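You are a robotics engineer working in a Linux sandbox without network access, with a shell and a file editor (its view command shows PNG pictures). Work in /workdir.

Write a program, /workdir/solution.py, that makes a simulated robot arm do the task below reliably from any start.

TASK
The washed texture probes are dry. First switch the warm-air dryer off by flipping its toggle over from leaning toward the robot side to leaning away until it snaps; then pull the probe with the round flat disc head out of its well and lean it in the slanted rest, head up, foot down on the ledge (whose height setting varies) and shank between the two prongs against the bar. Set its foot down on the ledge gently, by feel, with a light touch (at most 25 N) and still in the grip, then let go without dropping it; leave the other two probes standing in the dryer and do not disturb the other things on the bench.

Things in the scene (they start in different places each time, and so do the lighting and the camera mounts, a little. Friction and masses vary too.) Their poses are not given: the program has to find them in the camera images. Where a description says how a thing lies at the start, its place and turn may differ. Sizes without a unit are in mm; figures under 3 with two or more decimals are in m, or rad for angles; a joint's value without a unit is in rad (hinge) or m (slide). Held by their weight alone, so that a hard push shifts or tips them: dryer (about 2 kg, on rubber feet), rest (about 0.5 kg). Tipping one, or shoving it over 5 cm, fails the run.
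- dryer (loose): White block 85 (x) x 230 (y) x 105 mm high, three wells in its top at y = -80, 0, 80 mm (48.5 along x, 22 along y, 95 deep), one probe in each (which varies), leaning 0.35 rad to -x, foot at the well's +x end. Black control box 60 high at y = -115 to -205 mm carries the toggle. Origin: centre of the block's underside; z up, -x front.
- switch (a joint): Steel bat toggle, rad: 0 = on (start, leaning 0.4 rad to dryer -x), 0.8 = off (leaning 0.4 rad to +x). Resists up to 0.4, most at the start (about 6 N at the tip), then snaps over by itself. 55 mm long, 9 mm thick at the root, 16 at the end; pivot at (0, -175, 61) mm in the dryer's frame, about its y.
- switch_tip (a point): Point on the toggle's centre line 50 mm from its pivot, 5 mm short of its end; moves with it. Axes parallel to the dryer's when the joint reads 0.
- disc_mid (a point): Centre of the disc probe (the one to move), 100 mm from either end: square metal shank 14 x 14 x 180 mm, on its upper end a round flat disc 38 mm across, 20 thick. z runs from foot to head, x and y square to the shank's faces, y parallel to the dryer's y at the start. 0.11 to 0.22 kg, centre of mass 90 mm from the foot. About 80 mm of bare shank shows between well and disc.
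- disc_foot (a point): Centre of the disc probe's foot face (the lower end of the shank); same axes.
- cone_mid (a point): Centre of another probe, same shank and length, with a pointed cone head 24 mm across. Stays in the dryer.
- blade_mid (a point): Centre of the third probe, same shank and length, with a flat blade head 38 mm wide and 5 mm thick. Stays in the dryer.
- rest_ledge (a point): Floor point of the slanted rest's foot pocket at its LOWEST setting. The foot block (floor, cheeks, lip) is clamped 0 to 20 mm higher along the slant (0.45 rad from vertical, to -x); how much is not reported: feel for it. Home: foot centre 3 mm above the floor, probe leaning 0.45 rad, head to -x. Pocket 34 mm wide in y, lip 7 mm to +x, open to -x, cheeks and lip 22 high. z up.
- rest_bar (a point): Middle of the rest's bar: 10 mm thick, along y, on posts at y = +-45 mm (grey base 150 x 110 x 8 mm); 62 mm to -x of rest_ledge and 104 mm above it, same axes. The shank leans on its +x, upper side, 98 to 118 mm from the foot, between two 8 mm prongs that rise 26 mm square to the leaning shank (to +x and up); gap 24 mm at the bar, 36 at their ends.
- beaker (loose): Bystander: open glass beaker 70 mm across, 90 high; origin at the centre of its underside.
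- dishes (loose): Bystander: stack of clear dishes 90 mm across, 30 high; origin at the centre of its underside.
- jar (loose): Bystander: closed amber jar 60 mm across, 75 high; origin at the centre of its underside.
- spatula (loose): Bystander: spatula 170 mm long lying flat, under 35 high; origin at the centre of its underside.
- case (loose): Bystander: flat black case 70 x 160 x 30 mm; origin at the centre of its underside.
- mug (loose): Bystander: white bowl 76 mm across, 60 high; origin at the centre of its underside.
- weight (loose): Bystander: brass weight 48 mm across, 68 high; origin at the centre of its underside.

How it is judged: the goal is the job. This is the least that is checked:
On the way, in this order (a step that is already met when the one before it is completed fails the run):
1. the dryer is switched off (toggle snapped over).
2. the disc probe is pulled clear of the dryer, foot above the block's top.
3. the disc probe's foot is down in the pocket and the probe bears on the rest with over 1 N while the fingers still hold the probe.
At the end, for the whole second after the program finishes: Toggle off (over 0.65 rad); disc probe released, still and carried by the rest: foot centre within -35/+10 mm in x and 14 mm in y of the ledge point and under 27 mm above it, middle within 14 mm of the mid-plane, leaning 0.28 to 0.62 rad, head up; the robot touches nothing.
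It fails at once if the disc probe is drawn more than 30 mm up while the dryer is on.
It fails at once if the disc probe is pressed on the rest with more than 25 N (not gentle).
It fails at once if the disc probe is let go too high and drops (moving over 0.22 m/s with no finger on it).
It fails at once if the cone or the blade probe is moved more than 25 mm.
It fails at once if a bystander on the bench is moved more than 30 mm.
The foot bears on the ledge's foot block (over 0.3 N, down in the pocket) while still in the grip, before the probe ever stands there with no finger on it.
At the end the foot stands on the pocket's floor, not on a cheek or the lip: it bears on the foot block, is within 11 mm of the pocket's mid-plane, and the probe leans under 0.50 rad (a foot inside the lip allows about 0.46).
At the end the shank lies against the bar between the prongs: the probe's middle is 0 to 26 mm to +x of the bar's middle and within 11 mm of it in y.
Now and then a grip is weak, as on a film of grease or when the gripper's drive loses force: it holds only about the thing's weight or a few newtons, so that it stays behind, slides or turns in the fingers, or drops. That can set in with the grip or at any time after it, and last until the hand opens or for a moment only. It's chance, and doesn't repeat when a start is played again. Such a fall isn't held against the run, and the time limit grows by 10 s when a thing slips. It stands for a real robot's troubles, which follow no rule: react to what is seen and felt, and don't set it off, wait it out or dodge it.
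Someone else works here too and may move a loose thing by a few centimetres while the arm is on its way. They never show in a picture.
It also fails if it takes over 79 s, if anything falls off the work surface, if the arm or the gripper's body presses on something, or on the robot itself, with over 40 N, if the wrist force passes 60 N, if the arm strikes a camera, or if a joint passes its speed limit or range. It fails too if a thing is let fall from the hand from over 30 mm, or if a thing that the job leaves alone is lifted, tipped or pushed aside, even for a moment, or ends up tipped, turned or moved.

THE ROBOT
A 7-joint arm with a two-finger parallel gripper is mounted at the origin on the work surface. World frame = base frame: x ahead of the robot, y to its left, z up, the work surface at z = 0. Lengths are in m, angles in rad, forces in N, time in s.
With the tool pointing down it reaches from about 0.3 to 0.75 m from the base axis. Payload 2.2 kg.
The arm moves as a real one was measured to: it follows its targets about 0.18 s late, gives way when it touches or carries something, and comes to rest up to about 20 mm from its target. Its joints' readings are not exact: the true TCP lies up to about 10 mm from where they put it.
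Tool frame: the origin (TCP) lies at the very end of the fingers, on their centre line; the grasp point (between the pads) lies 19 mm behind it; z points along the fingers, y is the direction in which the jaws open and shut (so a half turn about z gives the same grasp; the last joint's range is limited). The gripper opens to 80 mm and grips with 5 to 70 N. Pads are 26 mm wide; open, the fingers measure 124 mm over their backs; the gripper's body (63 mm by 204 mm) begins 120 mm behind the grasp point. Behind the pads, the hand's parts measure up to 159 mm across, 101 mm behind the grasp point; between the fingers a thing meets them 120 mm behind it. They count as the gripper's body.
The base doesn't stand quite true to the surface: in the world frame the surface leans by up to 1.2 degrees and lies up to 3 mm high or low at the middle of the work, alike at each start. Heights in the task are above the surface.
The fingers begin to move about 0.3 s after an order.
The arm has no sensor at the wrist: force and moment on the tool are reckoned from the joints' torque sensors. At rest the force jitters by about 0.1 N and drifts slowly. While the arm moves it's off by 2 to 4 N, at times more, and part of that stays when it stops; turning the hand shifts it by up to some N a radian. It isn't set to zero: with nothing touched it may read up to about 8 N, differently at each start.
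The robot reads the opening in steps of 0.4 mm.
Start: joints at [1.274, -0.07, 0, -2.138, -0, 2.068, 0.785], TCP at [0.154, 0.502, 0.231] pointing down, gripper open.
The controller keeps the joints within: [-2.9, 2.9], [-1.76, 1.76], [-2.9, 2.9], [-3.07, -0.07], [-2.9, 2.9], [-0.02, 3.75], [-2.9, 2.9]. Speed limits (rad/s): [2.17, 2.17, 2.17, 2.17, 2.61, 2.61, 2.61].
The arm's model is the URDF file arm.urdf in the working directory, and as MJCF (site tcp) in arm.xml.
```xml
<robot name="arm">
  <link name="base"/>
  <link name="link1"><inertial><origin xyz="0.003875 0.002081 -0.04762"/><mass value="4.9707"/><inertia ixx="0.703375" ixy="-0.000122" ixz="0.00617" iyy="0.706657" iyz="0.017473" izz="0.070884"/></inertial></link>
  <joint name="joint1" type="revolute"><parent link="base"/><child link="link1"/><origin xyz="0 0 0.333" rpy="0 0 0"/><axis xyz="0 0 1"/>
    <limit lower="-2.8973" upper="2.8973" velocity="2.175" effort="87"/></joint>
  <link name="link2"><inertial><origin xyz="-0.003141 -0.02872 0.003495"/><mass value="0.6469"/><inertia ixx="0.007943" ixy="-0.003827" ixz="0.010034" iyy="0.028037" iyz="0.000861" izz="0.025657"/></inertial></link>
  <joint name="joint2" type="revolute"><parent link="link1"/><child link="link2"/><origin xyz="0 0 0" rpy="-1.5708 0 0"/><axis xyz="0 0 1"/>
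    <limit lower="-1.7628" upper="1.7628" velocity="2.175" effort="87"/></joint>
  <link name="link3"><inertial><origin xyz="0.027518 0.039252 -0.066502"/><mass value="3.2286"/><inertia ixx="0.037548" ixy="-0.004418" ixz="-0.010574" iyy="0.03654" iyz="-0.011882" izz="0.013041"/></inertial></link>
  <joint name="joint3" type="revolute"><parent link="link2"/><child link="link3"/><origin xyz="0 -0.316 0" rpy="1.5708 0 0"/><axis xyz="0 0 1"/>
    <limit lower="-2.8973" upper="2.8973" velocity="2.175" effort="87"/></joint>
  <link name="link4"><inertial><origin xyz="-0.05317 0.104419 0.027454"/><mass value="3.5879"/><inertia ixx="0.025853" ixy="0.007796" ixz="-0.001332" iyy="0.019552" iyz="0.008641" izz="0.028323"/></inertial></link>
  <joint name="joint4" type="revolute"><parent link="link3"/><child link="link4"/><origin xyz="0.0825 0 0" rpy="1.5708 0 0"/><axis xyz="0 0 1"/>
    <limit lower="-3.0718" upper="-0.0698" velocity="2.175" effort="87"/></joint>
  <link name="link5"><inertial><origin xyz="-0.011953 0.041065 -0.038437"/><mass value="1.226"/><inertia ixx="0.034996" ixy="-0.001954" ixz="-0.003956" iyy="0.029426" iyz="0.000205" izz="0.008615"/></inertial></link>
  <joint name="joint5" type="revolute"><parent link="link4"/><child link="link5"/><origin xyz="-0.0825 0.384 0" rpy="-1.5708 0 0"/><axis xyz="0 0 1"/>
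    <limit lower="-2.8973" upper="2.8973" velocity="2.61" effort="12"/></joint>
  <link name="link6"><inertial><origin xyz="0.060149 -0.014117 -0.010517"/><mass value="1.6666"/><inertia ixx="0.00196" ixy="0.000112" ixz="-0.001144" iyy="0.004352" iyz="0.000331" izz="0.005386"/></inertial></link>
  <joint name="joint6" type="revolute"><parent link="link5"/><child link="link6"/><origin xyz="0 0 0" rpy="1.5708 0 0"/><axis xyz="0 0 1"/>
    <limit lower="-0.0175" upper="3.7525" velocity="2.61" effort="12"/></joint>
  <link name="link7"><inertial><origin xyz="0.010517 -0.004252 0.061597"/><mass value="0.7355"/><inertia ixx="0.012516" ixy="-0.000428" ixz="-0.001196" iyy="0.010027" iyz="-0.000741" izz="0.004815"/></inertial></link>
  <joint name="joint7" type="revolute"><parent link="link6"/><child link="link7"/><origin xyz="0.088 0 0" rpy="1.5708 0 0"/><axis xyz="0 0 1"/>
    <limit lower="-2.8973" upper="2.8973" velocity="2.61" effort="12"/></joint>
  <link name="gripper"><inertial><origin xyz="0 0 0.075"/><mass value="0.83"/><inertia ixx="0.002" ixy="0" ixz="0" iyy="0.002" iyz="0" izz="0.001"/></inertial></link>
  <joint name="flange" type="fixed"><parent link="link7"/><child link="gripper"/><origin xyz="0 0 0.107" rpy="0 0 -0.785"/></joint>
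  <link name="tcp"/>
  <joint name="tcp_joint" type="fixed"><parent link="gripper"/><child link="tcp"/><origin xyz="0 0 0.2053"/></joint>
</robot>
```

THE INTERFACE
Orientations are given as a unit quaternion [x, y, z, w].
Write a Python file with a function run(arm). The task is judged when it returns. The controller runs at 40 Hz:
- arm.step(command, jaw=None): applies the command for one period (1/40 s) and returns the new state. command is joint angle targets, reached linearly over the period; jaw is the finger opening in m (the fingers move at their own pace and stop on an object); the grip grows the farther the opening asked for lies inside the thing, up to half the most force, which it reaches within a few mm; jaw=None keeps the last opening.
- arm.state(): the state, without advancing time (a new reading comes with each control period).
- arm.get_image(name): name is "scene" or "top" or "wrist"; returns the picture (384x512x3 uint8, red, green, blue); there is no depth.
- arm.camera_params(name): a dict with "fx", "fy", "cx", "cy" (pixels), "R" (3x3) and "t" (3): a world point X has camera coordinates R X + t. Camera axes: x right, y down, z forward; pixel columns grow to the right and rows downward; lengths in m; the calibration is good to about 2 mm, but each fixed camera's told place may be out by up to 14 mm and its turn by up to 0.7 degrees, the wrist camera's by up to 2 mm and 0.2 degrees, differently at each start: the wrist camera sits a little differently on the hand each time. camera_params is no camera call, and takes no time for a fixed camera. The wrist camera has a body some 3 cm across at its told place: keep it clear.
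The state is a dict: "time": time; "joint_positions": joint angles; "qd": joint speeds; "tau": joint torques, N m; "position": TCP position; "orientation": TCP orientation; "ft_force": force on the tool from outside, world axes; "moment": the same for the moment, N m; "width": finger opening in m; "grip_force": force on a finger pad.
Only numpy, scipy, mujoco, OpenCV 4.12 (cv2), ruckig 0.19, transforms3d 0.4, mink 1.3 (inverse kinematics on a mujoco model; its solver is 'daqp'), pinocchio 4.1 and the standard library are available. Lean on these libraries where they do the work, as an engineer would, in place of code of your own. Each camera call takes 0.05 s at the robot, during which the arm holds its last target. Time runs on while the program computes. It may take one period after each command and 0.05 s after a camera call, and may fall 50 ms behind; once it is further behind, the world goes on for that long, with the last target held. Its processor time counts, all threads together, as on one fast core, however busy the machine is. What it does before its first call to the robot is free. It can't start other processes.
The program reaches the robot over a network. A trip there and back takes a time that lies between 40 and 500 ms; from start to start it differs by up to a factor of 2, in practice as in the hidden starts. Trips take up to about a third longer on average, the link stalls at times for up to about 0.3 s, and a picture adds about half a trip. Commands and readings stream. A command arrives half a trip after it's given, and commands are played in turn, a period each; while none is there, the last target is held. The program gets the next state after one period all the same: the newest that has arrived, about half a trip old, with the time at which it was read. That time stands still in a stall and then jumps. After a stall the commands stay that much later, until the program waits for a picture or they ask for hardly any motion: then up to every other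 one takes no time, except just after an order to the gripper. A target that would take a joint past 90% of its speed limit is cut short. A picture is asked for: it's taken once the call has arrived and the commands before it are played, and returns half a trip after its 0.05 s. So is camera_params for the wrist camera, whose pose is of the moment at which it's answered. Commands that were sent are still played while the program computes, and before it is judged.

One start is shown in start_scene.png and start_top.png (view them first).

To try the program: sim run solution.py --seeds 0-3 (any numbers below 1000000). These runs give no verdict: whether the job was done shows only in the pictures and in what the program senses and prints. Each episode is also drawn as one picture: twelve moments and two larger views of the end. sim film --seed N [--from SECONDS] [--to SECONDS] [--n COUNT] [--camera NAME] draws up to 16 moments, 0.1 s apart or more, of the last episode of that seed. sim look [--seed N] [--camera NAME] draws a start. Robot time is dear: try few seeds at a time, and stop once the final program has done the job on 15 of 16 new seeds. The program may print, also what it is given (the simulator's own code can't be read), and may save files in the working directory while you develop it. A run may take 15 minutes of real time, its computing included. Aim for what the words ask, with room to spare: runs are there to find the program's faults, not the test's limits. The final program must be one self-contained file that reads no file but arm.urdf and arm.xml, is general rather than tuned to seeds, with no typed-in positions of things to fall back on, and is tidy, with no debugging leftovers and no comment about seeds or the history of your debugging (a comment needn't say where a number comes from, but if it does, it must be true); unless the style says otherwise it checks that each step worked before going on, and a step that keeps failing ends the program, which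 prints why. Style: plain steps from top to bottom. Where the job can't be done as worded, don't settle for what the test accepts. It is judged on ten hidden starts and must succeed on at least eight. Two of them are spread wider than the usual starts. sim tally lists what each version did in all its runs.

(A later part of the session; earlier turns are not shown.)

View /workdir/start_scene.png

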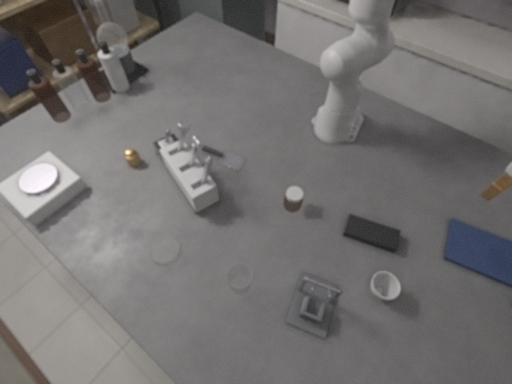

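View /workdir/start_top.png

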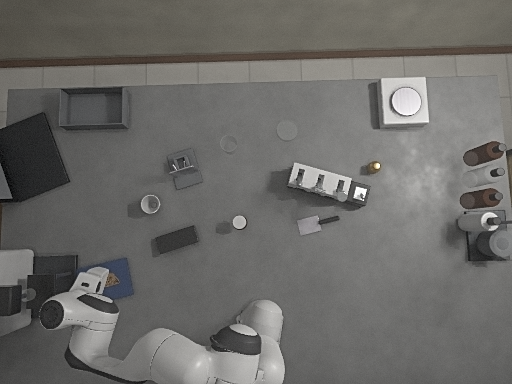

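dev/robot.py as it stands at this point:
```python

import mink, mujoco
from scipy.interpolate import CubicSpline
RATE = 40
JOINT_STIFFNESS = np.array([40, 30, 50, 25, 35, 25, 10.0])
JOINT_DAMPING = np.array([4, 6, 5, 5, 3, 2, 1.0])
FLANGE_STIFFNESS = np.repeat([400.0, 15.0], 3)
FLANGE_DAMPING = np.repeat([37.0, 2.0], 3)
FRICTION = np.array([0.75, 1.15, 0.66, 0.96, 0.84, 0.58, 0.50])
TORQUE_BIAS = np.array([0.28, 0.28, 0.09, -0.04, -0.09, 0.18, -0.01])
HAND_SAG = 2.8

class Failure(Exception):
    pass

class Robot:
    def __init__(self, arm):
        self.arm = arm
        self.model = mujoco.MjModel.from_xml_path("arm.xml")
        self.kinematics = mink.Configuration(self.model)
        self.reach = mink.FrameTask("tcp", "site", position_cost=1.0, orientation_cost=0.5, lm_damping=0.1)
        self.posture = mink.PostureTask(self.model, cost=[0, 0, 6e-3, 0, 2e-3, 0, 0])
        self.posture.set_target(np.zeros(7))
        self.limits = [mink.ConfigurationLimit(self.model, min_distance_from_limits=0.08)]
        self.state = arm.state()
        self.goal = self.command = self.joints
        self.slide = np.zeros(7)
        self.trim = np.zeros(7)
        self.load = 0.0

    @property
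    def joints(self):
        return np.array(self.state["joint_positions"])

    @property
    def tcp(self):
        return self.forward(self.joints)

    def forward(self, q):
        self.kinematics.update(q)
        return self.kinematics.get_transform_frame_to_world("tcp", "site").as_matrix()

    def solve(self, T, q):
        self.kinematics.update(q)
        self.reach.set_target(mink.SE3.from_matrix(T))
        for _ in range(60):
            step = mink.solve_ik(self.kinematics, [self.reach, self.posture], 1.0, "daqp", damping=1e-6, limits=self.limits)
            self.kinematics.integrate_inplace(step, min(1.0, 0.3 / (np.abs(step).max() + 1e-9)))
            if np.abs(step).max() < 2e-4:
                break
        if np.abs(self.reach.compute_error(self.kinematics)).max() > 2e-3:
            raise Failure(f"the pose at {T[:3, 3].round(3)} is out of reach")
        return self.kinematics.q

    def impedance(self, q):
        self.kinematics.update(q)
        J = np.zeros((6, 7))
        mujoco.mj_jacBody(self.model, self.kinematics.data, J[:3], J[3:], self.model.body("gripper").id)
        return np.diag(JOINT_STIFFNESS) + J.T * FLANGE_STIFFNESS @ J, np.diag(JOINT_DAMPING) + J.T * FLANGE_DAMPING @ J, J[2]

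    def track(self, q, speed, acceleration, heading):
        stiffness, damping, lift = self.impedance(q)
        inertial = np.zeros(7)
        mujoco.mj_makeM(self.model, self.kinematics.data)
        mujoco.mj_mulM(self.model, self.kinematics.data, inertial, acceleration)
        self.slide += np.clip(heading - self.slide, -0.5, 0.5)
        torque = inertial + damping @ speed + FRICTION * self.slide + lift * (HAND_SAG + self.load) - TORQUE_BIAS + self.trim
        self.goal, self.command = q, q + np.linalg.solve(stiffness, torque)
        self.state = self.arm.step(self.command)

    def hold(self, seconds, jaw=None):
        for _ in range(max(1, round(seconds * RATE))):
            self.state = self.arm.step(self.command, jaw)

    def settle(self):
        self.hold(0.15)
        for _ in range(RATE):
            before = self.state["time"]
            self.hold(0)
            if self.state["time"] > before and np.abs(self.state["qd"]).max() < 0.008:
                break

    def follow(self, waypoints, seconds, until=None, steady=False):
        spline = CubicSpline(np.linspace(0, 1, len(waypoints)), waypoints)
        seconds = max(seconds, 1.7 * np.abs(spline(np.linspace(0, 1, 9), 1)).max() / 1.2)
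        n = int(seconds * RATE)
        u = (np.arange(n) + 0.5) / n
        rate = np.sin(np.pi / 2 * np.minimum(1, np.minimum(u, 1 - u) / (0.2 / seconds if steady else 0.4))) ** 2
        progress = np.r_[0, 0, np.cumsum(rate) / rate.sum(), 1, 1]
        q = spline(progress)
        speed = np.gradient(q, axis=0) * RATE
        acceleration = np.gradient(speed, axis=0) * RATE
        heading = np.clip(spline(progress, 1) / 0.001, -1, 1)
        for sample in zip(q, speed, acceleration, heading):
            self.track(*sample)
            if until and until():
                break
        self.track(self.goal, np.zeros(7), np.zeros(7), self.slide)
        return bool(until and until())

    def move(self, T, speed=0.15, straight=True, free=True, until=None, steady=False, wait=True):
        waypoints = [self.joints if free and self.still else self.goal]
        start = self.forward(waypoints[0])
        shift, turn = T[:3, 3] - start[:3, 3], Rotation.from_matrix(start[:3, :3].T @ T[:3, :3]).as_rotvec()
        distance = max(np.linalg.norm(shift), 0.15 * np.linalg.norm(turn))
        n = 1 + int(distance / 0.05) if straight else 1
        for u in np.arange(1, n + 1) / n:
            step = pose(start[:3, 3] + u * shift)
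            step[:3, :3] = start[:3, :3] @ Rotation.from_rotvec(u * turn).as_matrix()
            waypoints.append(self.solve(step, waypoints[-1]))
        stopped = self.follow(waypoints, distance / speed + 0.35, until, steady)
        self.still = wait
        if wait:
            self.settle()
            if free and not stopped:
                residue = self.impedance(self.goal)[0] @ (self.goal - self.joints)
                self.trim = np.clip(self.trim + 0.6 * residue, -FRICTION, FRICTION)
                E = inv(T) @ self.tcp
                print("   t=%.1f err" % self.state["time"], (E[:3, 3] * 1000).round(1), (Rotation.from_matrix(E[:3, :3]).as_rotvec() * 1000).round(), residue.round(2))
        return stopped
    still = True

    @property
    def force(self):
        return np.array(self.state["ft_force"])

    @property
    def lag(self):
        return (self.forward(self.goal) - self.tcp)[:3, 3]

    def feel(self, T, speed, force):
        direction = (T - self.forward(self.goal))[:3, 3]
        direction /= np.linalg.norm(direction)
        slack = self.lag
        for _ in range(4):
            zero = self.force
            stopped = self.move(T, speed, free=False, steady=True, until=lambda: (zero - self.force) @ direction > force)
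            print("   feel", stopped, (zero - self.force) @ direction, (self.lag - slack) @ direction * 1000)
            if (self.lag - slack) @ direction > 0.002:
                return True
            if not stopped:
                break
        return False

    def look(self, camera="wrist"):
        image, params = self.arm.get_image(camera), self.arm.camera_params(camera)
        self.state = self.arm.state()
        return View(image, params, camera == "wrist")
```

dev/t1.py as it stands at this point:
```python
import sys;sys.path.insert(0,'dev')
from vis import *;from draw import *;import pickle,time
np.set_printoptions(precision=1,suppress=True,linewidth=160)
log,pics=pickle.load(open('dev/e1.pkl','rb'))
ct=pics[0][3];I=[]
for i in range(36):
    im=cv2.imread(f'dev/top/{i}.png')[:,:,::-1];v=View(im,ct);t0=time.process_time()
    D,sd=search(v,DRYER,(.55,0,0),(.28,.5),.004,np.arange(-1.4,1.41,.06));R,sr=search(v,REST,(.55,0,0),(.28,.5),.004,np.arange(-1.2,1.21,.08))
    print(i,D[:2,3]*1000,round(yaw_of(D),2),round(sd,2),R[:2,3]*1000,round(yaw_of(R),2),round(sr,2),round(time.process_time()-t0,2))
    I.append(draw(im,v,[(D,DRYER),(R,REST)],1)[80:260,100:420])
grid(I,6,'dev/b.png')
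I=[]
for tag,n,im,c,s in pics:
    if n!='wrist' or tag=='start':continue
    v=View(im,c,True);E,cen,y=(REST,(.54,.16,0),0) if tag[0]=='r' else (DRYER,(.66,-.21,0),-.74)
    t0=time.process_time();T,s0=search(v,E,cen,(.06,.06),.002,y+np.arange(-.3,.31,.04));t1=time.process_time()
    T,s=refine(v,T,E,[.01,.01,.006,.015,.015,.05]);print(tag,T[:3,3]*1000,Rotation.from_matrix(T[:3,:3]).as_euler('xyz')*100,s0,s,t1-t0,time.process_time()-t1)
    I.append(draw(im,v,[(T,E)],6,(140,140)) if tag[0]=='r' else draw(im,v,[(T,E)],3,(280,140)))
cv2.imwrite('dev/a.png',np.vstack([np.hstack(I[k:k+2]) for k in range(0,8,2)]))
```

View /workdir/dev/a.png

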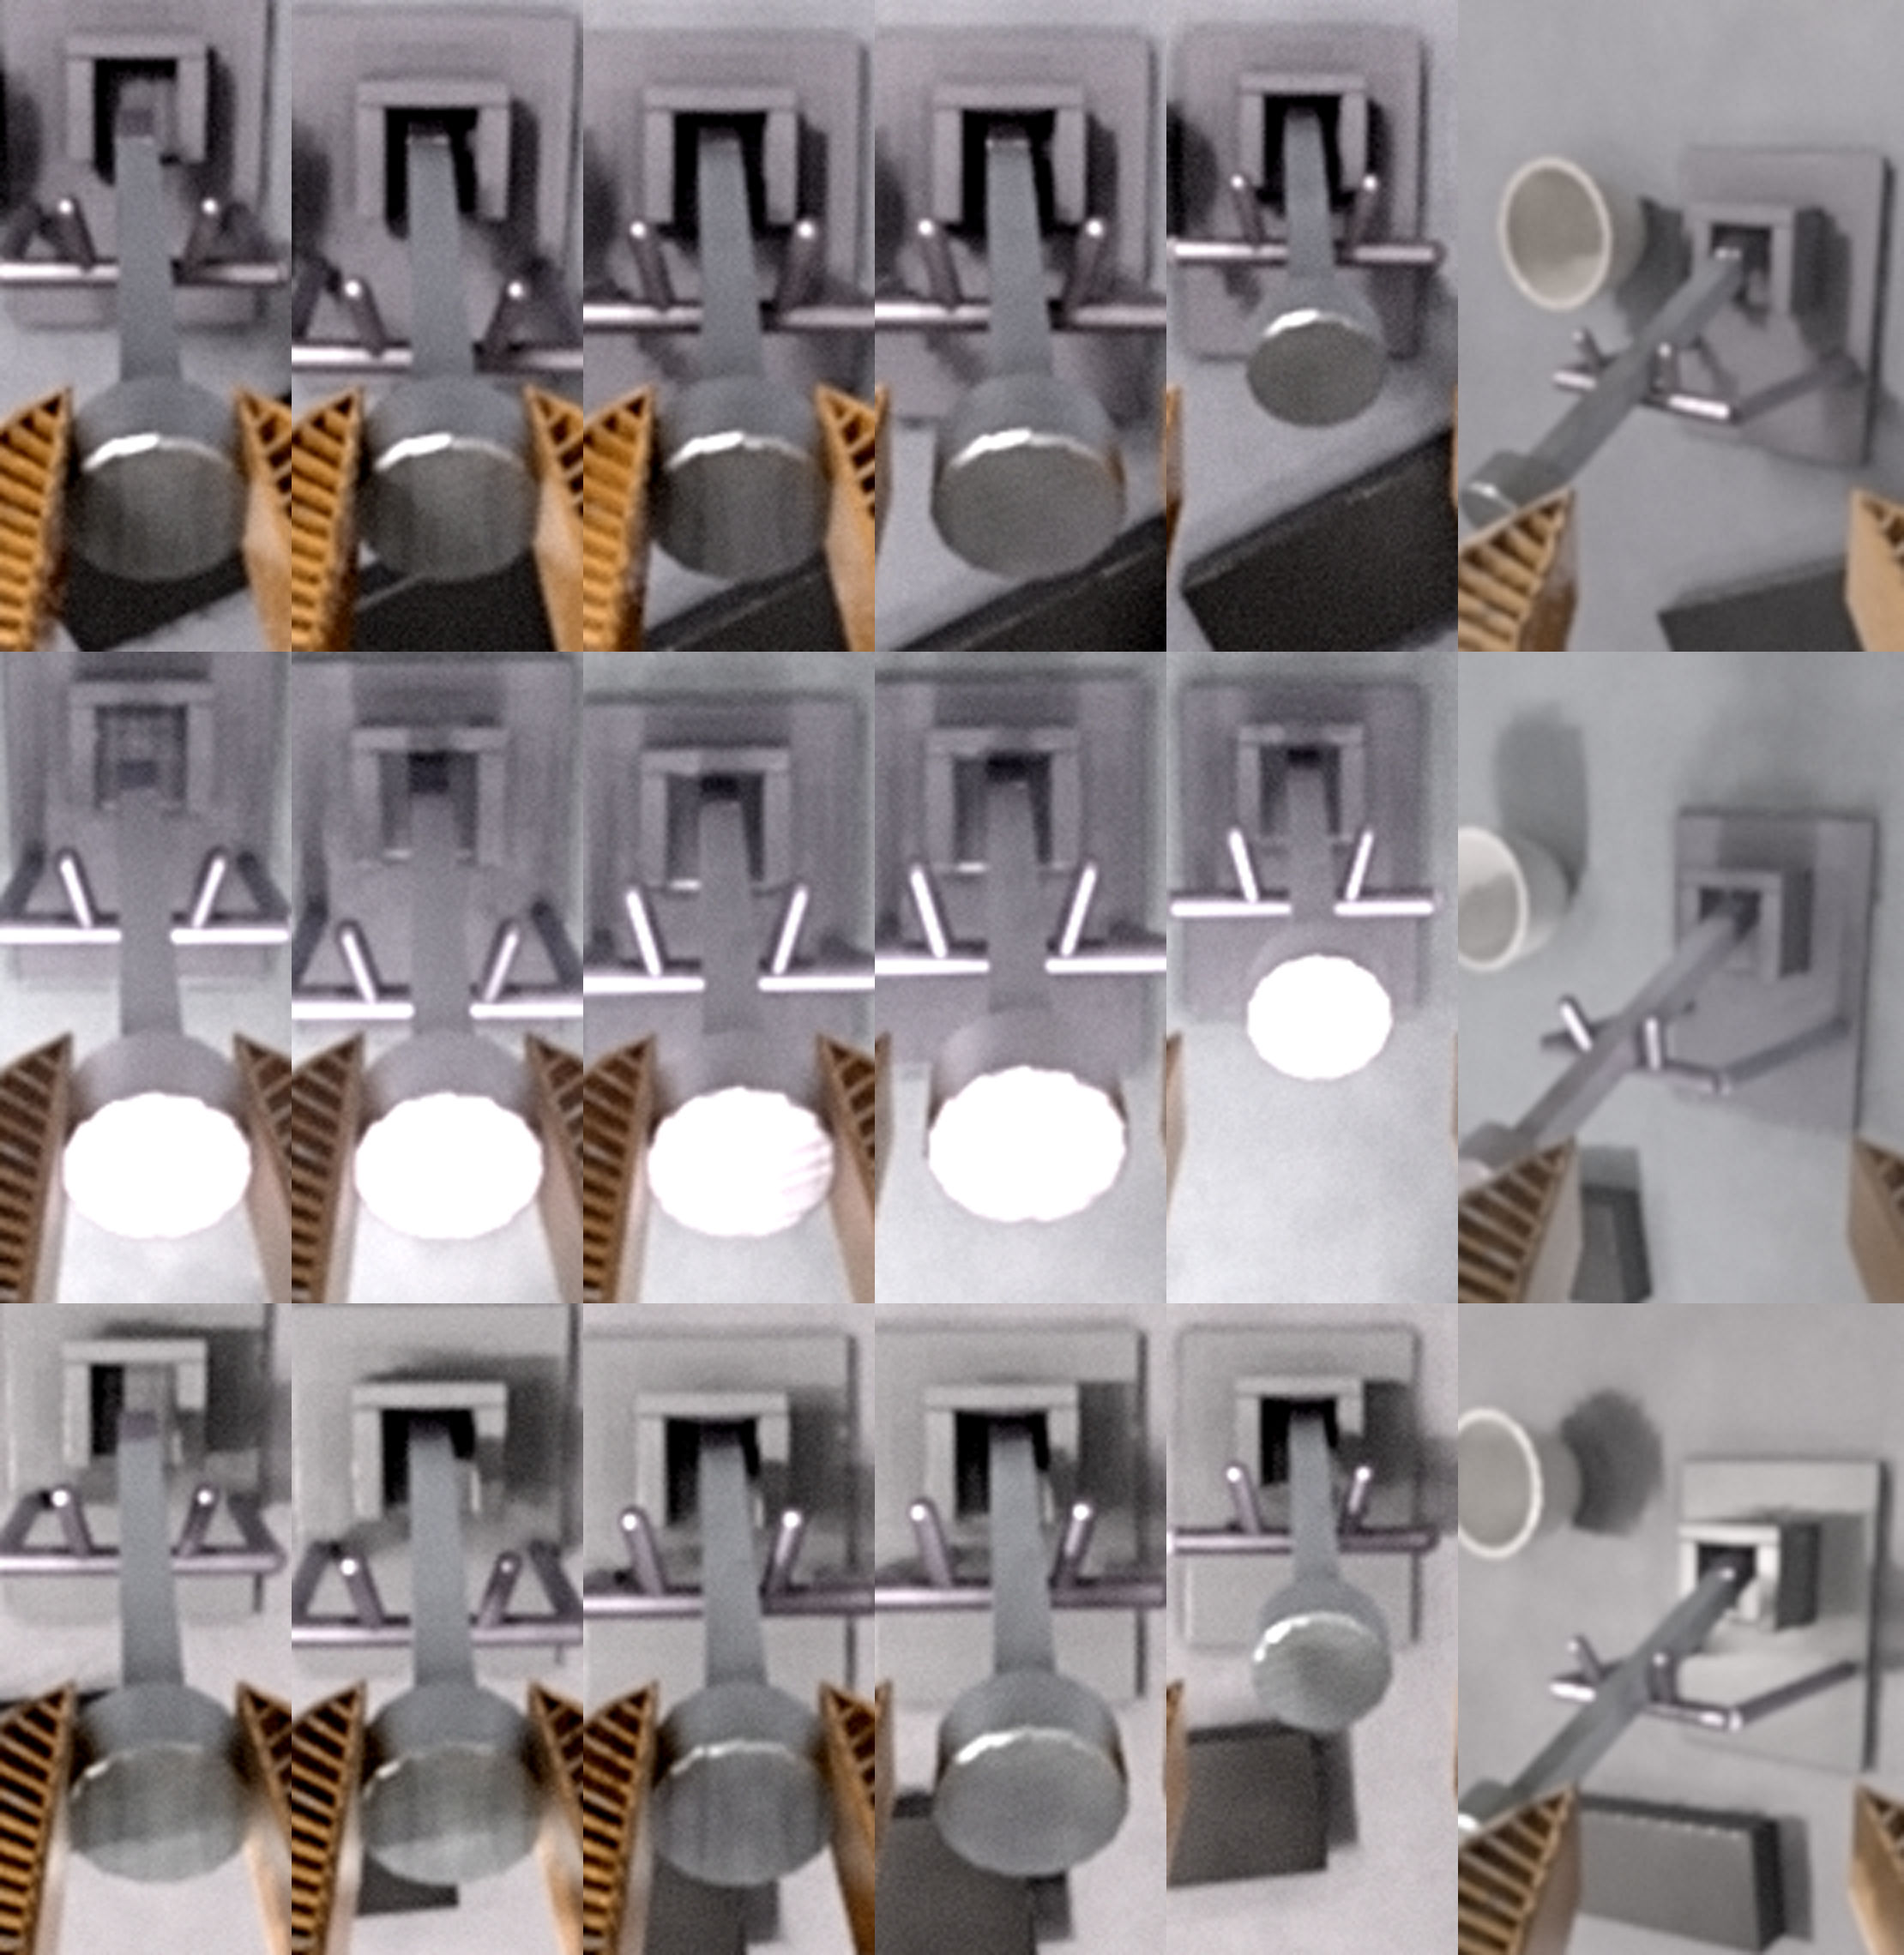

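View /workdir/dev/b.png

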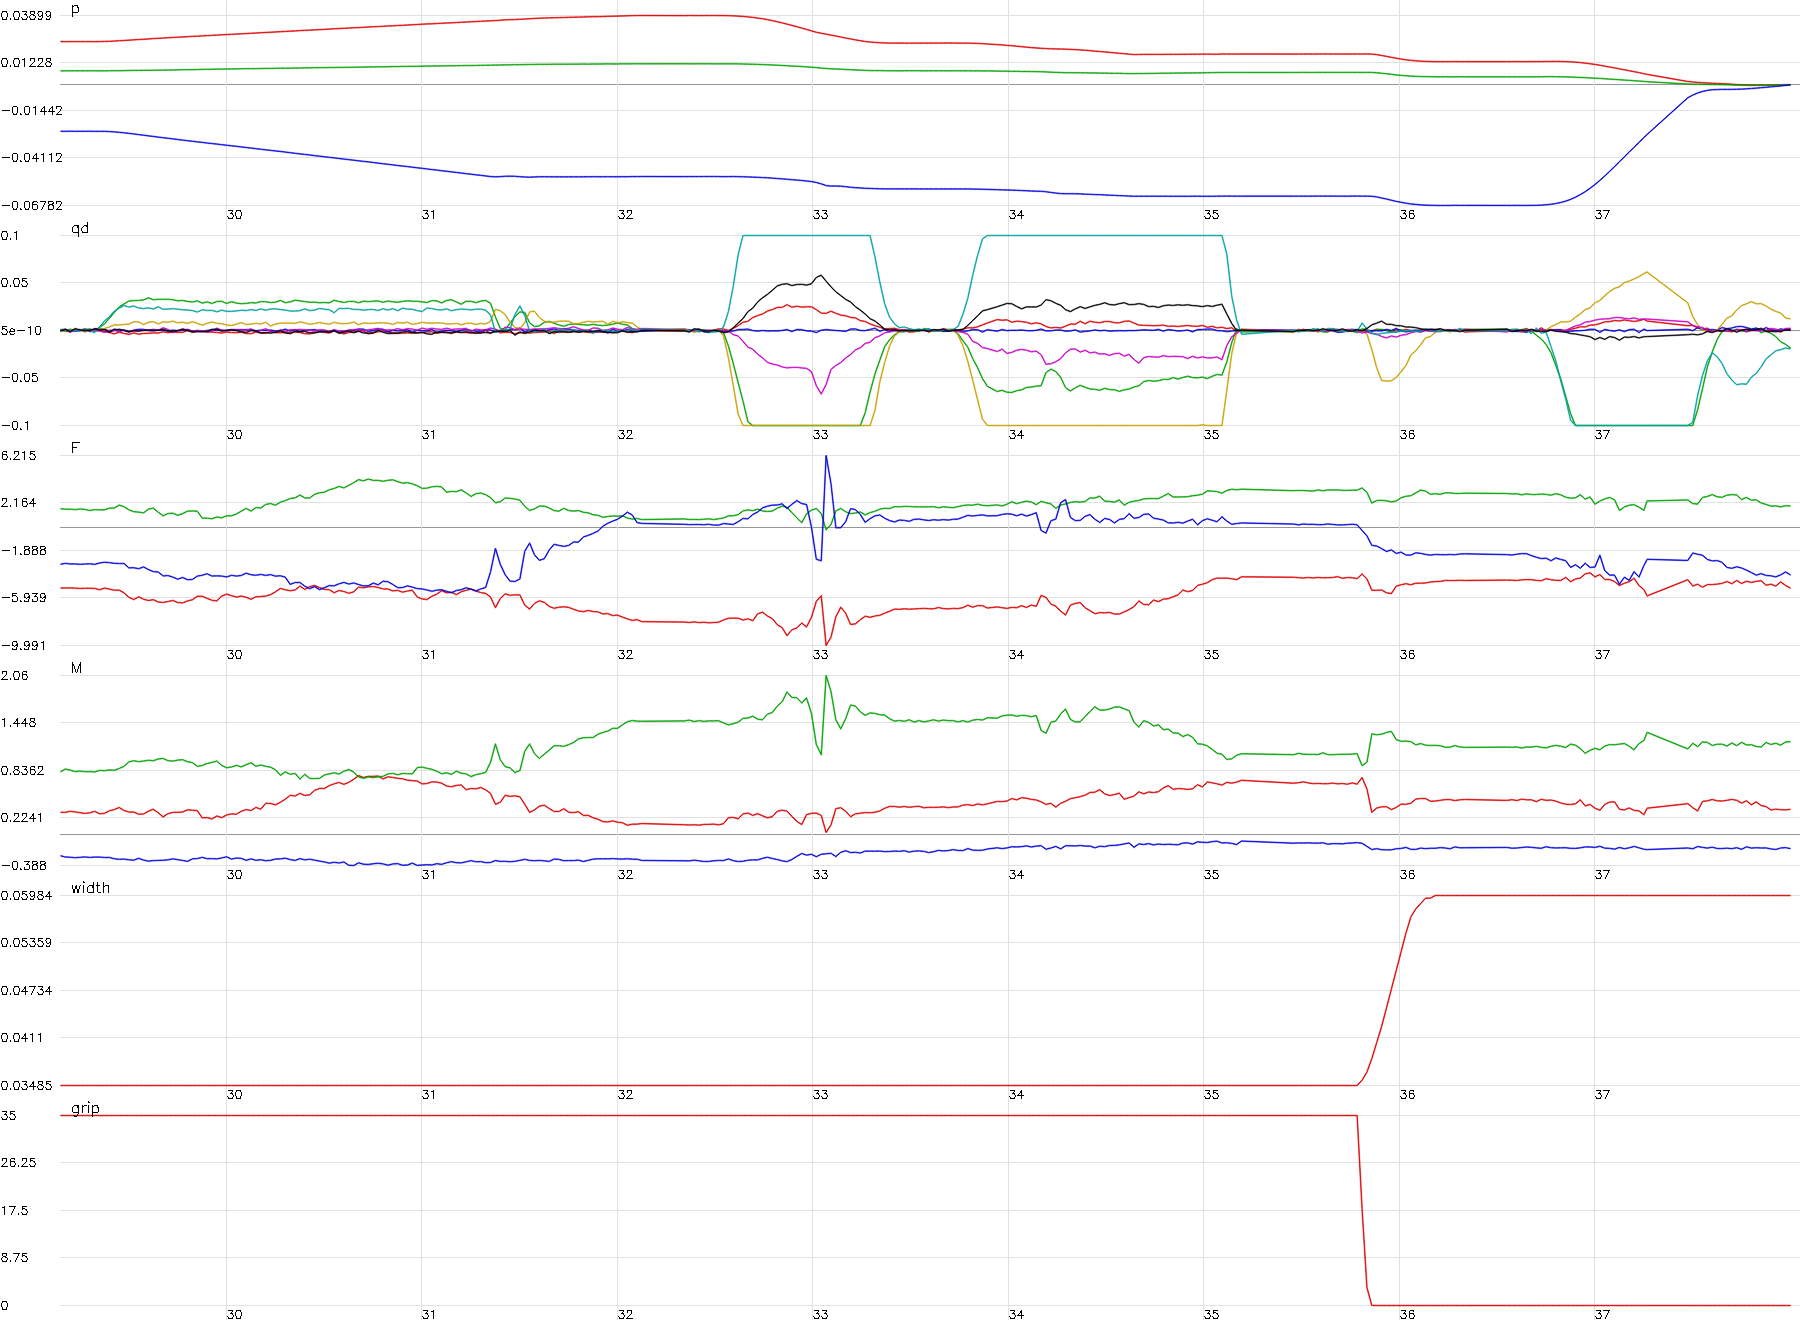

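```bash
cd /workdir; cat > dev/p1.py <<'EOF'
"""Switch the dryer off, pull out the disc probe and lean it in the slanted rest.

Things are found by fitting their known edges to the pictures: roughly in the top view, then
closely in the wrist view before every fine move. Contacts are made by feel. Poses are 4x4
matrices in the bench's frame, in m; the sizes of things and the offsets given to at() are in mm.
"""
import cv2
import mink
import mujoco
import numpy as np
from numpy.linalg import inv, norm
from scipy.interpolate import CubicSpline
from scipy.spatial.transform import Rotation

MM = 1e-3


class Failure(Exception):
    """A step did not work and the job cannot go on."""


class Dropped(Exception):
    """The probe has left the fingers."""


# ---------------------------------------------------------------- poses

def at(x=0.0, y=0.0, z=0.0, yaw=0.0, pitch=0.0, roll=0.0):
    T = np.eye(4)
    T[:3, :3] = Rotation.from_euler("ZYX", [yaw, pitch, roll]).as_matrix()
    T[:3, 3] = np.array([x, y, z]) * MM
    return T


def displaced(T, step):
    """T after a step (shift in m, rotation vector) along its own axes."""
    S = np.eye(4)
    S[:3, :3], S[:3, 3] = Rotation.from_rotvec(step[3:]).as_matrix(), step[:3]
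    return T @ S


def offset(frame, T):
    """Where T lies in a frame, in mm."""
    return (inv(frame) @ T)[:3, 3] / MM


def apply(T, points):
    return points @ T[:3, :3].T + T[:3, 3]


def yaw_of(T):
    return np.arctan2(T[1, 0], T[0, 0])


def box(T, xs, ys, zs):
    return apply(T, np.array([(x, y, z) for x in xs for y in ys for z in zs]) * MM)


# ---------------------------------------------------------------- the things' edges
# An edge model has a row for each short piece of edge: its middle (3), its direction (3), how far
# to its left the outline runs (for round rods), and its contrast: +1 where the left side is the
# brighter, -1 where it is the darker, 0 where it may be either.

def line(a, b, contrast=0, step=8.0, radius=0.0):
    a, b = np.array(a, float), np.array(b, float)
    n = max(1, round(norm(b - a) / step))
    middles = a + np.outer((np.arange(n) + 0.5) / n, b - a)
    return np.c_[middles * MM, np.tile([*(b - a) / norm(b - a), radius * MM, contrast], (n, 1))]


def path(corners, z, contrast=0, step=8.0):
    return np.vstack([line((*a, z), (*b, z), contrast, step) for a, b in zip(corners, corners[1:])])


def rectangle(x0, x1, y0, y1, z, contrast=0, step=12.0):
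    return path([(x0, y0), (x1, y0), (x1, y1), (x0, y1), (x0, y0)], z, contrast, step)


def arc(radius, z, pieces, reach=np.pi):
    angles = np.linspace(-reach, reach, pieces + 1)
    return path(radius * np.c_[np.cos(angles), np.sin(angles)], z, step=radius)


def rod(a, b, radius, step):
    """A metal rod; it looks dark just inside its outline."""
    return np.vstack([line(a, b, side, step, side * radius) for side in (-1, 1)])


def moved(T, edges):
    return np.c_[apply(T, edges[:, :3]), edges[:, 3:6] @ T[:3, :3].T, edges[:, 6:]]


# The dryer: the block's top, the wells' far ends and the control box.
WELLS = (-80, 0, 80)
DRYER = np.vstack(
    [rectangle(-42.8, 42.8, -115.5, 115.5, 105, +1),
     path([(-42.5, -125), (-42.5, -205), (42.5, -205), (42.5, -125)], 60, -1, 12)]
    + [path([(-10, y - 11), (24.25, y - 11), (24.25, y + 11), (-10, y + 11)], 105, -1) for y in WELLS])
TOGGLE_END = arc(8, 0, 16)

# The rest, with its origin on the bench under the bar: the dark seam round the base, the bar,
# the prongs, the posts and the cheeks (at their middle setting).
BAR = at(0, 0, 114)
LEDGE = BAR @ at(62, 0, -104)
SLANT = 0.45
REST = np.vstack(
    [rectangle(-51.5, 95, -53.5, 53.5, 8, +1), rectangle(-57.5, 101, -59, 59, 4, -1),
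     rod((0, -45, 114), (0, 45, 114), 5.2, 5)]
    + [rod((6, s * 17.5, 117), (23.4, s * 22, 125.3), 4, 4) for s in (-1, 1)]
    + [rod((0, s * 45, 20), (0, s * 45, 104), 4.7, 15) for s in (-1, 1)]
    + [line((30, y, 41), (62, y, 41), contrast, 5) for y, contrast in ((-27, 1), (-17, -1), (17, 1), (27, -1))])

# The disc probe, with its origin at the disc's centre, z from foot to head and x to its upper side.
FOOT = at(z=-190)
DISC = arc(19, 10, 32)
PROBE = np.vstack([DISC, arc(19, -10, 10, 0.9), line((7, -7, -190), (7, 7, -190), step=2.5)]
                  + [line((7, y, -190), (7, y, -35), step=8) for y in (-7, 7)])


# ---------------------------------------------------------------- finding edges in a picture

class View:
    """A grey picture with its camera. Hidden parts are NaN."""

    def __init__(self, image, params, camera):
        grey = image.mean(2) / (np.median(image[::4, ::4]) + 20)
        self.grey = cv2.GaussianBlur(grey.astype(np.float32), (0, 0), 0.7)
        self.camera = camera
        self.focal = np.array([params["fx"], params["fy"]])
        self.principal = np.array([params["cx"], params["cy"]])

    def project(self, points):
        p = apply(inv(self.camera), points)
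        return p[..., :2] / p[..., 2:] * self.focal + self.principal

    def sample(self, pixels):
        return cv2.remap(self.grey, pixels.astype(np.float32), None, cv2.INTER_LINEAR, borderValue=np.nan)

    def hide(self, points):
        cv2.fillConvexPoly(self.grey, cv2.convexHull(np.rint(self.project(points)).astype(np.int32)), np.nan)

    def hide_fingers(self, image):
        colour = cv2.blur(image, (3, 3)).astype(float)
        orange = (colour[..., 0] > 1.3 * colour[..., 2] + 4).astype(np.uint8)
        orange[:len(orange) // 2] = 0
        orange = cv2.morphologyEx(orange, cv2.MORPH_CLOSE, np.ones((5, 5)))
        self.grey[cv2.dilate(orange, np.ones((3, 3))) > 0] = np.nan

    def outline(self, poses, edges):
        """The pieces' points, their pixels and their directions in the picture, for one pose or many."""
        turn = np.swapaxes(poses[..., :3, :3], -1, -2)
        points, along = edges[:, :3] @ turn + poses[..., None, :3, 3], edges[:, 3:6] @ turn
        if edges[:, 6].any():
            left = np.cross(self.camera[:3, 3] - points, along)
            points = points + left / norm(left, axis=-1, keepdims=True) * edges[:, 6:7]
        pixels = self.project(points)
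        tangent = self.project(points + along * MM) - pixels
        return points, pixels, tangent / norm(tangent, axis=-1, keepdims=True)


def left_of(tangent):
    return tangent[..., ::-1] * [1, -1]


def strength(slope, contrast=0):
    """From 0 to 1: how clear an edge of the expected contrast a brightness slope is."""
    slope = np.nan_to_num(slope)
    slope = np.where(contrast == 0, np.abs(slope), np.maximum(slope * contrast, 0))
    return slope**2 / (slope**2 + 0.025**2)


def agreement(across, along, contrast):
    """Brightness should change across an edge and not along it."""
    return strength(across, contrast) - 0.5 * strength(along)


def rate(view, poses, edges):
    """How well the picture bears out the edges at each of the poses, up to 1."""
    _, pixels, tangent = view.outline(np.reshape(poses, (-1, 4, 4)), edges)
    across, along = (view.sample(pixels + d / 2) - view.sample(pixels - d / 2) for d in (left_of(tangent), tangent))
    seen = np.isfinite(across).sum(1)
    return agreement(across, along, edges[:, 7]).sum(1) / np.maximum(seen, 0.7 * len(edges))


def search(view, edges, centre, reach, cell, yaws):
    """The best pose on the bench for each of the yaws, best first. Lengths in mm."""
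    edges = edges[np.abs(edges[:, 5]) < 0.6]
    margin = int(norm(edges[:, :2], axis=1).max() / MM / cell) + 6
    nx, ny = (2 * int(r / cell) + 1 for r in reach)
    xs, ys = (c + cell * (np.arange(n + 2 * margin) - n // 2 - margin) for c, n in zip(centre, (nx, ny)))
    grid = np.dstack(np.meshgrid(xs, ys, [0.0], indexing="ij"))
    slopes, maps = {}, {}

    def evidence(height, sector, contrast):
        """A map of the level plane at a height: is there an edge heading into this 15 degree sector?"""
        if height not in slopes:
            slopes[height] = np.gradient(view.sample(view.project((grid + [0, 0, height]) * MM)))
        if (height, sector, contrast) not in maps:
            (gx, gy), (c, s) = slopes[height], np.float32([np.cos(sector * np.pi / 12), np.sin(sector * np.pi / 12)])
            maps[height, sector, contrast] = agreement(gy * c - gx * s, gx * c + gy * s, contrast)
        return maps[height, sector, contrast]

    found = []
    for yaw in yaws:
        turned = moved(at(yaw=yaw), edges)
        heading = np.arctan2(turned[:, 4], turned[:, 3])
        xy = turned[:, :2] + turned[:, 6:7] * np.c_[-np.sin(heading), np.cos(heading)]
        total = np.zeros((nx, ny), np.float32)
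        for (i, j), piece, angle in zip(np.rint(xy / MM / cell).astype(int) + margin, turned, heading):
            sector = round(angle * 12 / np.pi) % (24 if piece[7] else 12)
            total += evidence(4 * round(piece[2] / MM / 4), sector, int(piece[7]))[i:i + nx, j:j + ny]
        i, j = np.unravel_index(total.argmax(), total.shape)
        found.append((total[i, j], xs[i + margin], ys[j + margin], yaw))
    return [at(x, y, yaw=yaw) for _, x, y, yaw in sorted(found, reverse=True)]


def refine(view, start, edges, spread):
    """Pull a pose onto the edges next to it. spread: its doubt along (mm) and about (rad) its own axes."""
    spread = np.array(spread) * np.repeat([MM, 1], 3)
    reach = np.arange(-6, 6.01, 0.25)
    change = np.zeros(6)
    for width in (2.5, 1.8, 1.3, 1.0, 1.0):
        T = displaced(start, change * spread)
        points, pixels, tangent = view.outline(T, edges)
        normal = left_of(tangent)
        rays = pixels[:, None] + normal[:, None] * reach[:, None]
        grey = np.mean([view.sample(rays + k * tangent[:, None]) for k in (-1.5, 0, 1.5)], axis=0)
        clear = strength(grey[:, 4:] - grey[:, :-4], edges[:, 7:])
        peaks = clear[:, 1:-1] * (clear[:, 1:-1] >= clear[:, :-2]) * (clear[:, 1:-1] > clear[:, 2:])
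        local = apply(inv(T), points)
        nudged = [view.project(apply(displaced(start, (change + d) * spread), local)) for d in 0.01 * np.eye(6)]
        J = ((nudged - pixels) * normal).sum(2).T / 0.01
        step = np.zeros(6)
        for _ in range(4):
            pull = peaks * np.exp(-0.5 * ((reach[3:-3] - (J @ step)[:, None]) / width) ** 2)
            mass = pull.sum(1) + 1e-9
            weighted = J.T * mass / (mass + 0.3) / 3
            step = np.linalg.solve(weighted @ J + np.eye(6), weighted @ (pull @ reach[3:-3] / mass) - change)
        change += step
    return displaced(start, change * spread)


def best_fit(view, starts, edges, spread, favour=0.0):
    """Refine each start and return the best pose with its rating; the first may be favoured."""
    fits = [refine(view, T, edges, spread) for T in starts]
    ratings = rate(view, fits, edges)
    best = np.argmax(ratings + favour * (np.arange(len(fits)) == 0))
    return fits[best], ratings[best]


# ---------------------------------------------------------------- the arm
# Identified on this arm from logged motions: it acts as joint springs plus a spring at the
# flange, with dry friction, a small torque bias and some uncompensated weight.
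RATE = 40
JOINT_STIFFNESS = np.array([40, 30, 50, 25, 35, 25, 10.0])
JOINT_DAMPING = np.array([4, 6, 5, 5, 3, 2, 1.0])
FLANGE_STIFFNESS = np.repeat([400.0, 15.0], 3)
FLANGE_DAMPING = np.repeat([37.0, 2.0], 3)
FRICTION = np.array([0.75, 1.15, 0.66, 0.96, 0.84, 0.58, 0.50])
TORQUE_BIAS = np.array([0.28, 0.28, 0.09, -0.04, -0.09, 0.18, -0.01])
SPARE_WEIGHT = 2.8
# Calibrated from wrist pictures: the joints' zero errors and the bench's pose in the base frame.
JOINT_ZERO = np.array([0, -1.7, 4.4, -0.3, 26.3, -5.5, -12.6]) * 1e-3
BENCH = at(550, 0, 2.9, pitch=-0.0103, roll=0.0213) @ at(-550)


class Robot:
    def __init__(self, arm):
        self.arm = arm
        self.model = mujoco.MjModel.from_xml_path("arm.xml")
        self.kinematics = mink.Configuration(self.model)
        self.reach = mink.FrameTask("tcp", "site", position_cost=1.0, orientation_cost=0.5, lm_damping=0.1)
        self.posture = mink.PostureTask(self.model, cost=[0, 0, 6e-3, 0, 2e-3, 0, 0])
        self.posture.set_target(np.zeros(7))
        self.limits = [mink.ConfigurationLimit(self.model, min_distance_from_limits=0.1)]
        self.cameras = {name: arm.camera_params(name) for name in ("top", "wrist")}
        self.state = arm.state()
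        self.mount = inv(self.forward(self.joints - JOINT_ZERO)) @ self.told_pose("wrist")
        self.parked = self.goal = self.command = self.joints
        self.friction_side = np.zeros(7)
        self.trim = np.zeros(7)
        self.load = 0.0

    @property
    def joints(self):
        return np.array(self.state["joint_positions"])

    @property
    def tcp(self):
        return self.forward(self.joints)

    @property
    def target(self):
        return self.forward(self.goal)

    @property
    def force(self):
        return np.array(self.state["ft_force"])

    def forward(self, q):
        self.kinematics.update(q + JOINT_ZERO)
        return inv(BENCH) @ self.kinematics.get_transform_frame_to_world("tcp", "site").as_matrix()

    def solve(self, T, q):
        """Joints near q that put the tool at T, or None."""
        self.kinematics.update(q)
        self.reach.set_target(mink.SE3.from_matrix(BENCH @ T))
        for _ in range(60):
            step = mink.solve_ik(self.kinematics, [self.reach, self.posture], 1.0, "daqp", 1e-6, limits=self.limits)
            self.kinematics.integrate_inplace(step, 0.3 / max(np.abs(step).max(), 0.3))
            if np.abs(step).max() < 2e-4:
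                break
        reached = np.abs(self.reach.compute_error(self.kinematics)).max() < 2e-3
        return self.kinematics.q - JOINT_ZERO if reached else None

    def told_pose(self, name):
        params = self.cameras[name]
        return inv(np.vstack([np.c_[params["R"], params["t"]], [0, 0, 0, 1]]) @ BENCH)

    def look(self, name="wrist"):
        image = self.arm.get_image(name)
        self.state = self.arm.state()
        view = View(image, self.cameras[name], self.tcp @ self.mount if name == "wrist" else self.told_pose(name))
        if name == "wrist":
            view.hide_fingers(image)
        return view

    def dynamics(self, q):
        """Stiffness, damping and inertia matrices, and the joint torques of 1 N upward at the flange."""
        self.kinematics.update(q)
        data, J, inertia = self.kinematics.data, np.zeros((6, 7)), np.eye(7)
        mujoco.mj_jacBody(self.model, data, J[:3], J[3:], self.model.body("gripper").id)
        mujoco.mj_makeM(self.model, data)
        for row in inertia:
            mujoco.mj_mulM(self.model, data, row, row.copy())
        return (np.diag(JOINT_STIFFNESS) + J.T * FLANGE_STIFFNESS @ J,
                np.diag(JOINT_DAMPING) + J.T * FLANGE_DAMPING @ J, inertia, J[2])

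    def track(self, q, speed=np.zeros(7), acceleration=np.zeros(7)):
        """One period: lead q by just enough for the springs to supply the torque that the motion needs."""
        stiffness, damping, inertia, lift = self.dynamics(q)
        torque = (inertia @ acceleration + damping @ speed + FRICTION * self.friction_side
                  + lift * (SPARE_WEIGHT + self.load) - TORQUE_BIAS + self.trim)
        self.goal, self.command = q, q + np.linalg.solve(stiffness, torque)
        self.state = self.arm.step(self.command)

    def hold(self, seconds=0.0, jaw=None):
        for _ in range(max(1, round(seconds * RATE))):
            self.state = self.arm.step(self.command, jaw)

    def settle(self):
        self.hold(0.1)
        self.arm.camera_params("wrist")  # answered only once the commands on their way have been played
        self.state = self.arm.state()
        for _ in range(RATE // 2):
            if np.abs(self.state["qd"]).max() < 0.01:
                break
            self.hold()

    def follow(self, waypoints, seconds, until=None, ramp=None):
        """Run through joint waypoints, from rest to rest. True if until() cut the motion short."""
        spline = CubicSpline(np.linspace(0, 1, len(waypoints)), waypoints)
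        seconds = max(seconds, 1.3 * np.abs(spline(np.linspace(0, 1, 9), 1)).max())
        n = int(seconds * RATE)
        phase = (np.arange(n) + 0.5) / n
        pace = np.sin(np.pi / 2 * np.minimum(1, np.minimum(phase, 1 - phase) / (ramp / seconds if ramp else 0.4))) ** 2
        progress = np.r_[0, 0, np.cumsum(pace) / pace.sum(), 1]
        positions = spline(progress)
        speeds = np.gradient(positions, axis=0) * RATE
        accelerations = np.gradient(speeds, axis=0) * RATE
        stopped = False
        for q, speed, acceleration, slope in zip(positions, speeds, accelerations, spline(progress, 1)):
            self.friction_side += np.clip(np.clip(slope / 0.001, -1, 1) - self.friction_side, -0.5, 0.5)
            self.track(q, speed, acceleration)
            stopped = bool(until and until())
            if stopped:
                break
        self.track(self.goal)
        return stopped

    def glide(self, T, speed, until=None, ramp=None, straight=True):
        """Send the tool to T at a mean speed in mm/s. True if until() cut the motion short."""
        start, waypoints = self.target, [self.goal]
        change = inv(start) @ T
        step = np.r_[change[:3, 3], Rotation.from_matrix(change[:3, :3]).as_rotvec()]
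        distance = max(norm(step[:3]) / MM, 150 * norm(step[3:]))
        n = 1 + int(distance / 50) if straight else 1
        for k in range(1, n + 1):
            waypoints.append(self.solve(displaced(start, step * k / n), waypoints[-1]))
            if waypoints[-1] is None:
                raise Failure(f"the pose at {T[:3, 3].round(3)} is out of reach")
        return self.follow(waypoints, distance / speed + 0.35, until, ramp)

    def move(self, T, speed=150, until=None, straight=True):
        """Glide through free space, come to rest and learn from the miss."""
        stopped = self.glide(T, speed, until, straight=straight)
        self.settle()
        if not stopped:
            miss = self.dynamics(self.goal)[0] @ (self.goal - self.joints)
            self.trim = np.clip(self.trim + 0.4 * miss, -FRICTION, FRICTION)
        return stopped

    def bump(self, newtons=8.0):
        """A stop condition: the force has changed by this much since now."""
        zero = self.force
        return lambda: norm(self.force - zero) > newtons

    def feel(self, T, speed, newtons):
        """Creep toward T until something holds the hand back. True if something does.

        The force reading wanders, so it only stops the motion. What proves the contact is that
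        the hand then stands short of its target.
        """
        direction = (T - self.target)[:3, 3]
        direction /= norm(direction)

        def lag():
            return (self.target - self.tcp)[:3, 3] @ direction / MM

        def resisted():
            return (zero - self.force) @ direction > newtons or lag() - slack > 4 + 0.2 * speed

        slack = lag()
        for _ in range(5):
            zero = self.force
            stopped = self.glide(T, speed, resisted, ramp=0.15)
            self.settle()
            if lag() - slack > 2 or not stopped:
                break
        return lag() - slack > 2
EOF
cat > dev/load.py <<'EOF'
import sys;sys.path.insert(0,'dev');sys.path.insert(0,'.')
import pickle,os
if os.path.exists('solution.py'): from solution import *
else: from p1 import *
np.set_printoptions(precision=2,suppress=True,linewidth=220)
class Replay:
    def __init__(s,pics): s.pics=pics;s.p=[p for p in pics if p[1]=='wrist'][0]
    def camera_params(s,n): return [p for p in s.pics if p[1]==n][0][3]
    def state(s): return s.p[4]
    def get_image(s,n): return s.p[2]
def views(name):
    d=pickle.load(open(f'dev/runs/{name}.pkl' if name[0]!='e' or '_' in name else f'dev/{name}.pkl','rb'));pics=d[1];a=Replay(pics);r=Robot(a)
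    def get(k): a.p=pics[k];return r.look(pics[k][1])
    return r,pics,get,d
def draw(im,view,items,f=4,crop=None):
    out=cv2.resize(np.clip((im[:,:,::-1].astype(float)-30)*1.3,0,255).astype(np.uint8),None,fx=f,fy=f,interpolation=cv2.INTER_CUBIC)
    for k,(T,E) in enumerate(items):
        _,px,t=view.outline(T,E)
        for a,b in zip(px-t*.9,px+t*.9):
            cv2.line(out,tuple(np.int32(((a+.5)*f-.5)*16).tolist()),tuple(np.int32(((b+.5)*f-.5)*16).tolist()),[(0,0,255),(0,255,0),(255,0,0),(0,255,255)][k%4],1,cv2.LINE_AA,4)
    if crop: x,y,w,h=crop;out=out[y*f:(y+h)*f,x*f:(x+w)*f].copy()
    return out
def grid(I,n,fn):
    I=list(I)+[I[0]*0]*(-len(I)%n);cv2.imwrite(fn,np.vstack([np.hstack(I[i:i+n]) for i in range(0,len(I),n)]))
EOF
cat > dev/t5.py <<'EOF'
from load import *;import time
# top-view margins for the rest, several models
r,pics,get,_=views('e1');cam=r.told_pose('top');par=r.cameras['top']
V=[View(cv2.imread(f'dev/top/{i}.png')[:,:,::-1],par,cam) for i in range(36)]+[views(n)[2](0) for n in ['e1','a_2','b_3','b_4','b_5']]
flat=REST[np.abs(REST[:,5])<.6].copy();nop=flat[flat[:,2]>.006].copy();nop[(nop[:,6]!=0)|(nop[:,2]<.01),7]=0
old=np.vstack([rectangle(-53,97,-55,55,8),nop[nop[:,6]!=0],path([(28,-17),(64,-17),(64,17),(28,17)],41,-1)])
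c=np.vstack([rectangle(-58,102,-60,60,4,-1),nop[nop[:,6]!=0],path([(28,-17),(64,-17),(64,17),(28,17)],41,-1)])
d=np.vstack([rectangle(-58,102,-60,60,4,-1,8),rectangle(-50,94,-52,52,8,1,8),rectangle(-4,4,-45,45,114,1,5),path([(28,-17),(64,-17),(64,17),(28,17)],41,-1,5)])
res={k:[] for k in ['full','nop','old','c','d']}
for v in V:
    D=search(v,DRYER,(550,0),(280,500),4,np.arange(-1.4,1.41,.06))[0];v.hide(box(D,(-50,50),(-215,125),(0,105)));g=v.grey.copy()
    R0=search(v,old,(550,0),(280,500),4,np.arange(-1.2,1.21,.08))[0]
    for k,E in zip(res,[REST,nop,old,c,d]):
        v.grey=g.copy();S=[3,3,1,0,0,.04]
        R,q=best_fit(v,search(v,E,(550,0),(280,500),4,np.arange(-1.2,1.21,.08))[:2],E,S)
        v.hide(box(R0,(-60,105),(-65,65),(0,120)));R2,q2=best_fit(v,search(v,E,(550,0),(280,500),4,np.arange(-1.2,1.21,.08))[:2],E,S)
        res[k].append((norm(offset(R0,R)),q,q2))
for k,x in res.items():
    x=np.array(x);print(k,'wrong',(x[:,0]>15).sum(),'true min/mean',x[:,1].min(),x[:,1].mean(),'false max',x[:,2].max(),'ratios',np.sort(x[:,1]/x[:,2])[:5])
EOF
cd /workdir; time PYTHONPATH=dev python3 dev/t5.py
```

```text
Traceback (most recent call last):
  File "/workdir/dev/t5.py", line 1, in <module>
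    from load import *;import time
    ^^^^^^^^^^^^^^^^^^
  File "/workdir/dev/load.py", line 4, in <module>
    else: from p1 import *
          ^^^^^^^^^^^^^^^^
  File "/workdir/dev/p1.py", line 7, in <module>
    import cv2
ModuleNotFoundError: No module named 'cv2'

real	0m0.069s
user	0m0.046s
sys	0m0.012s
```

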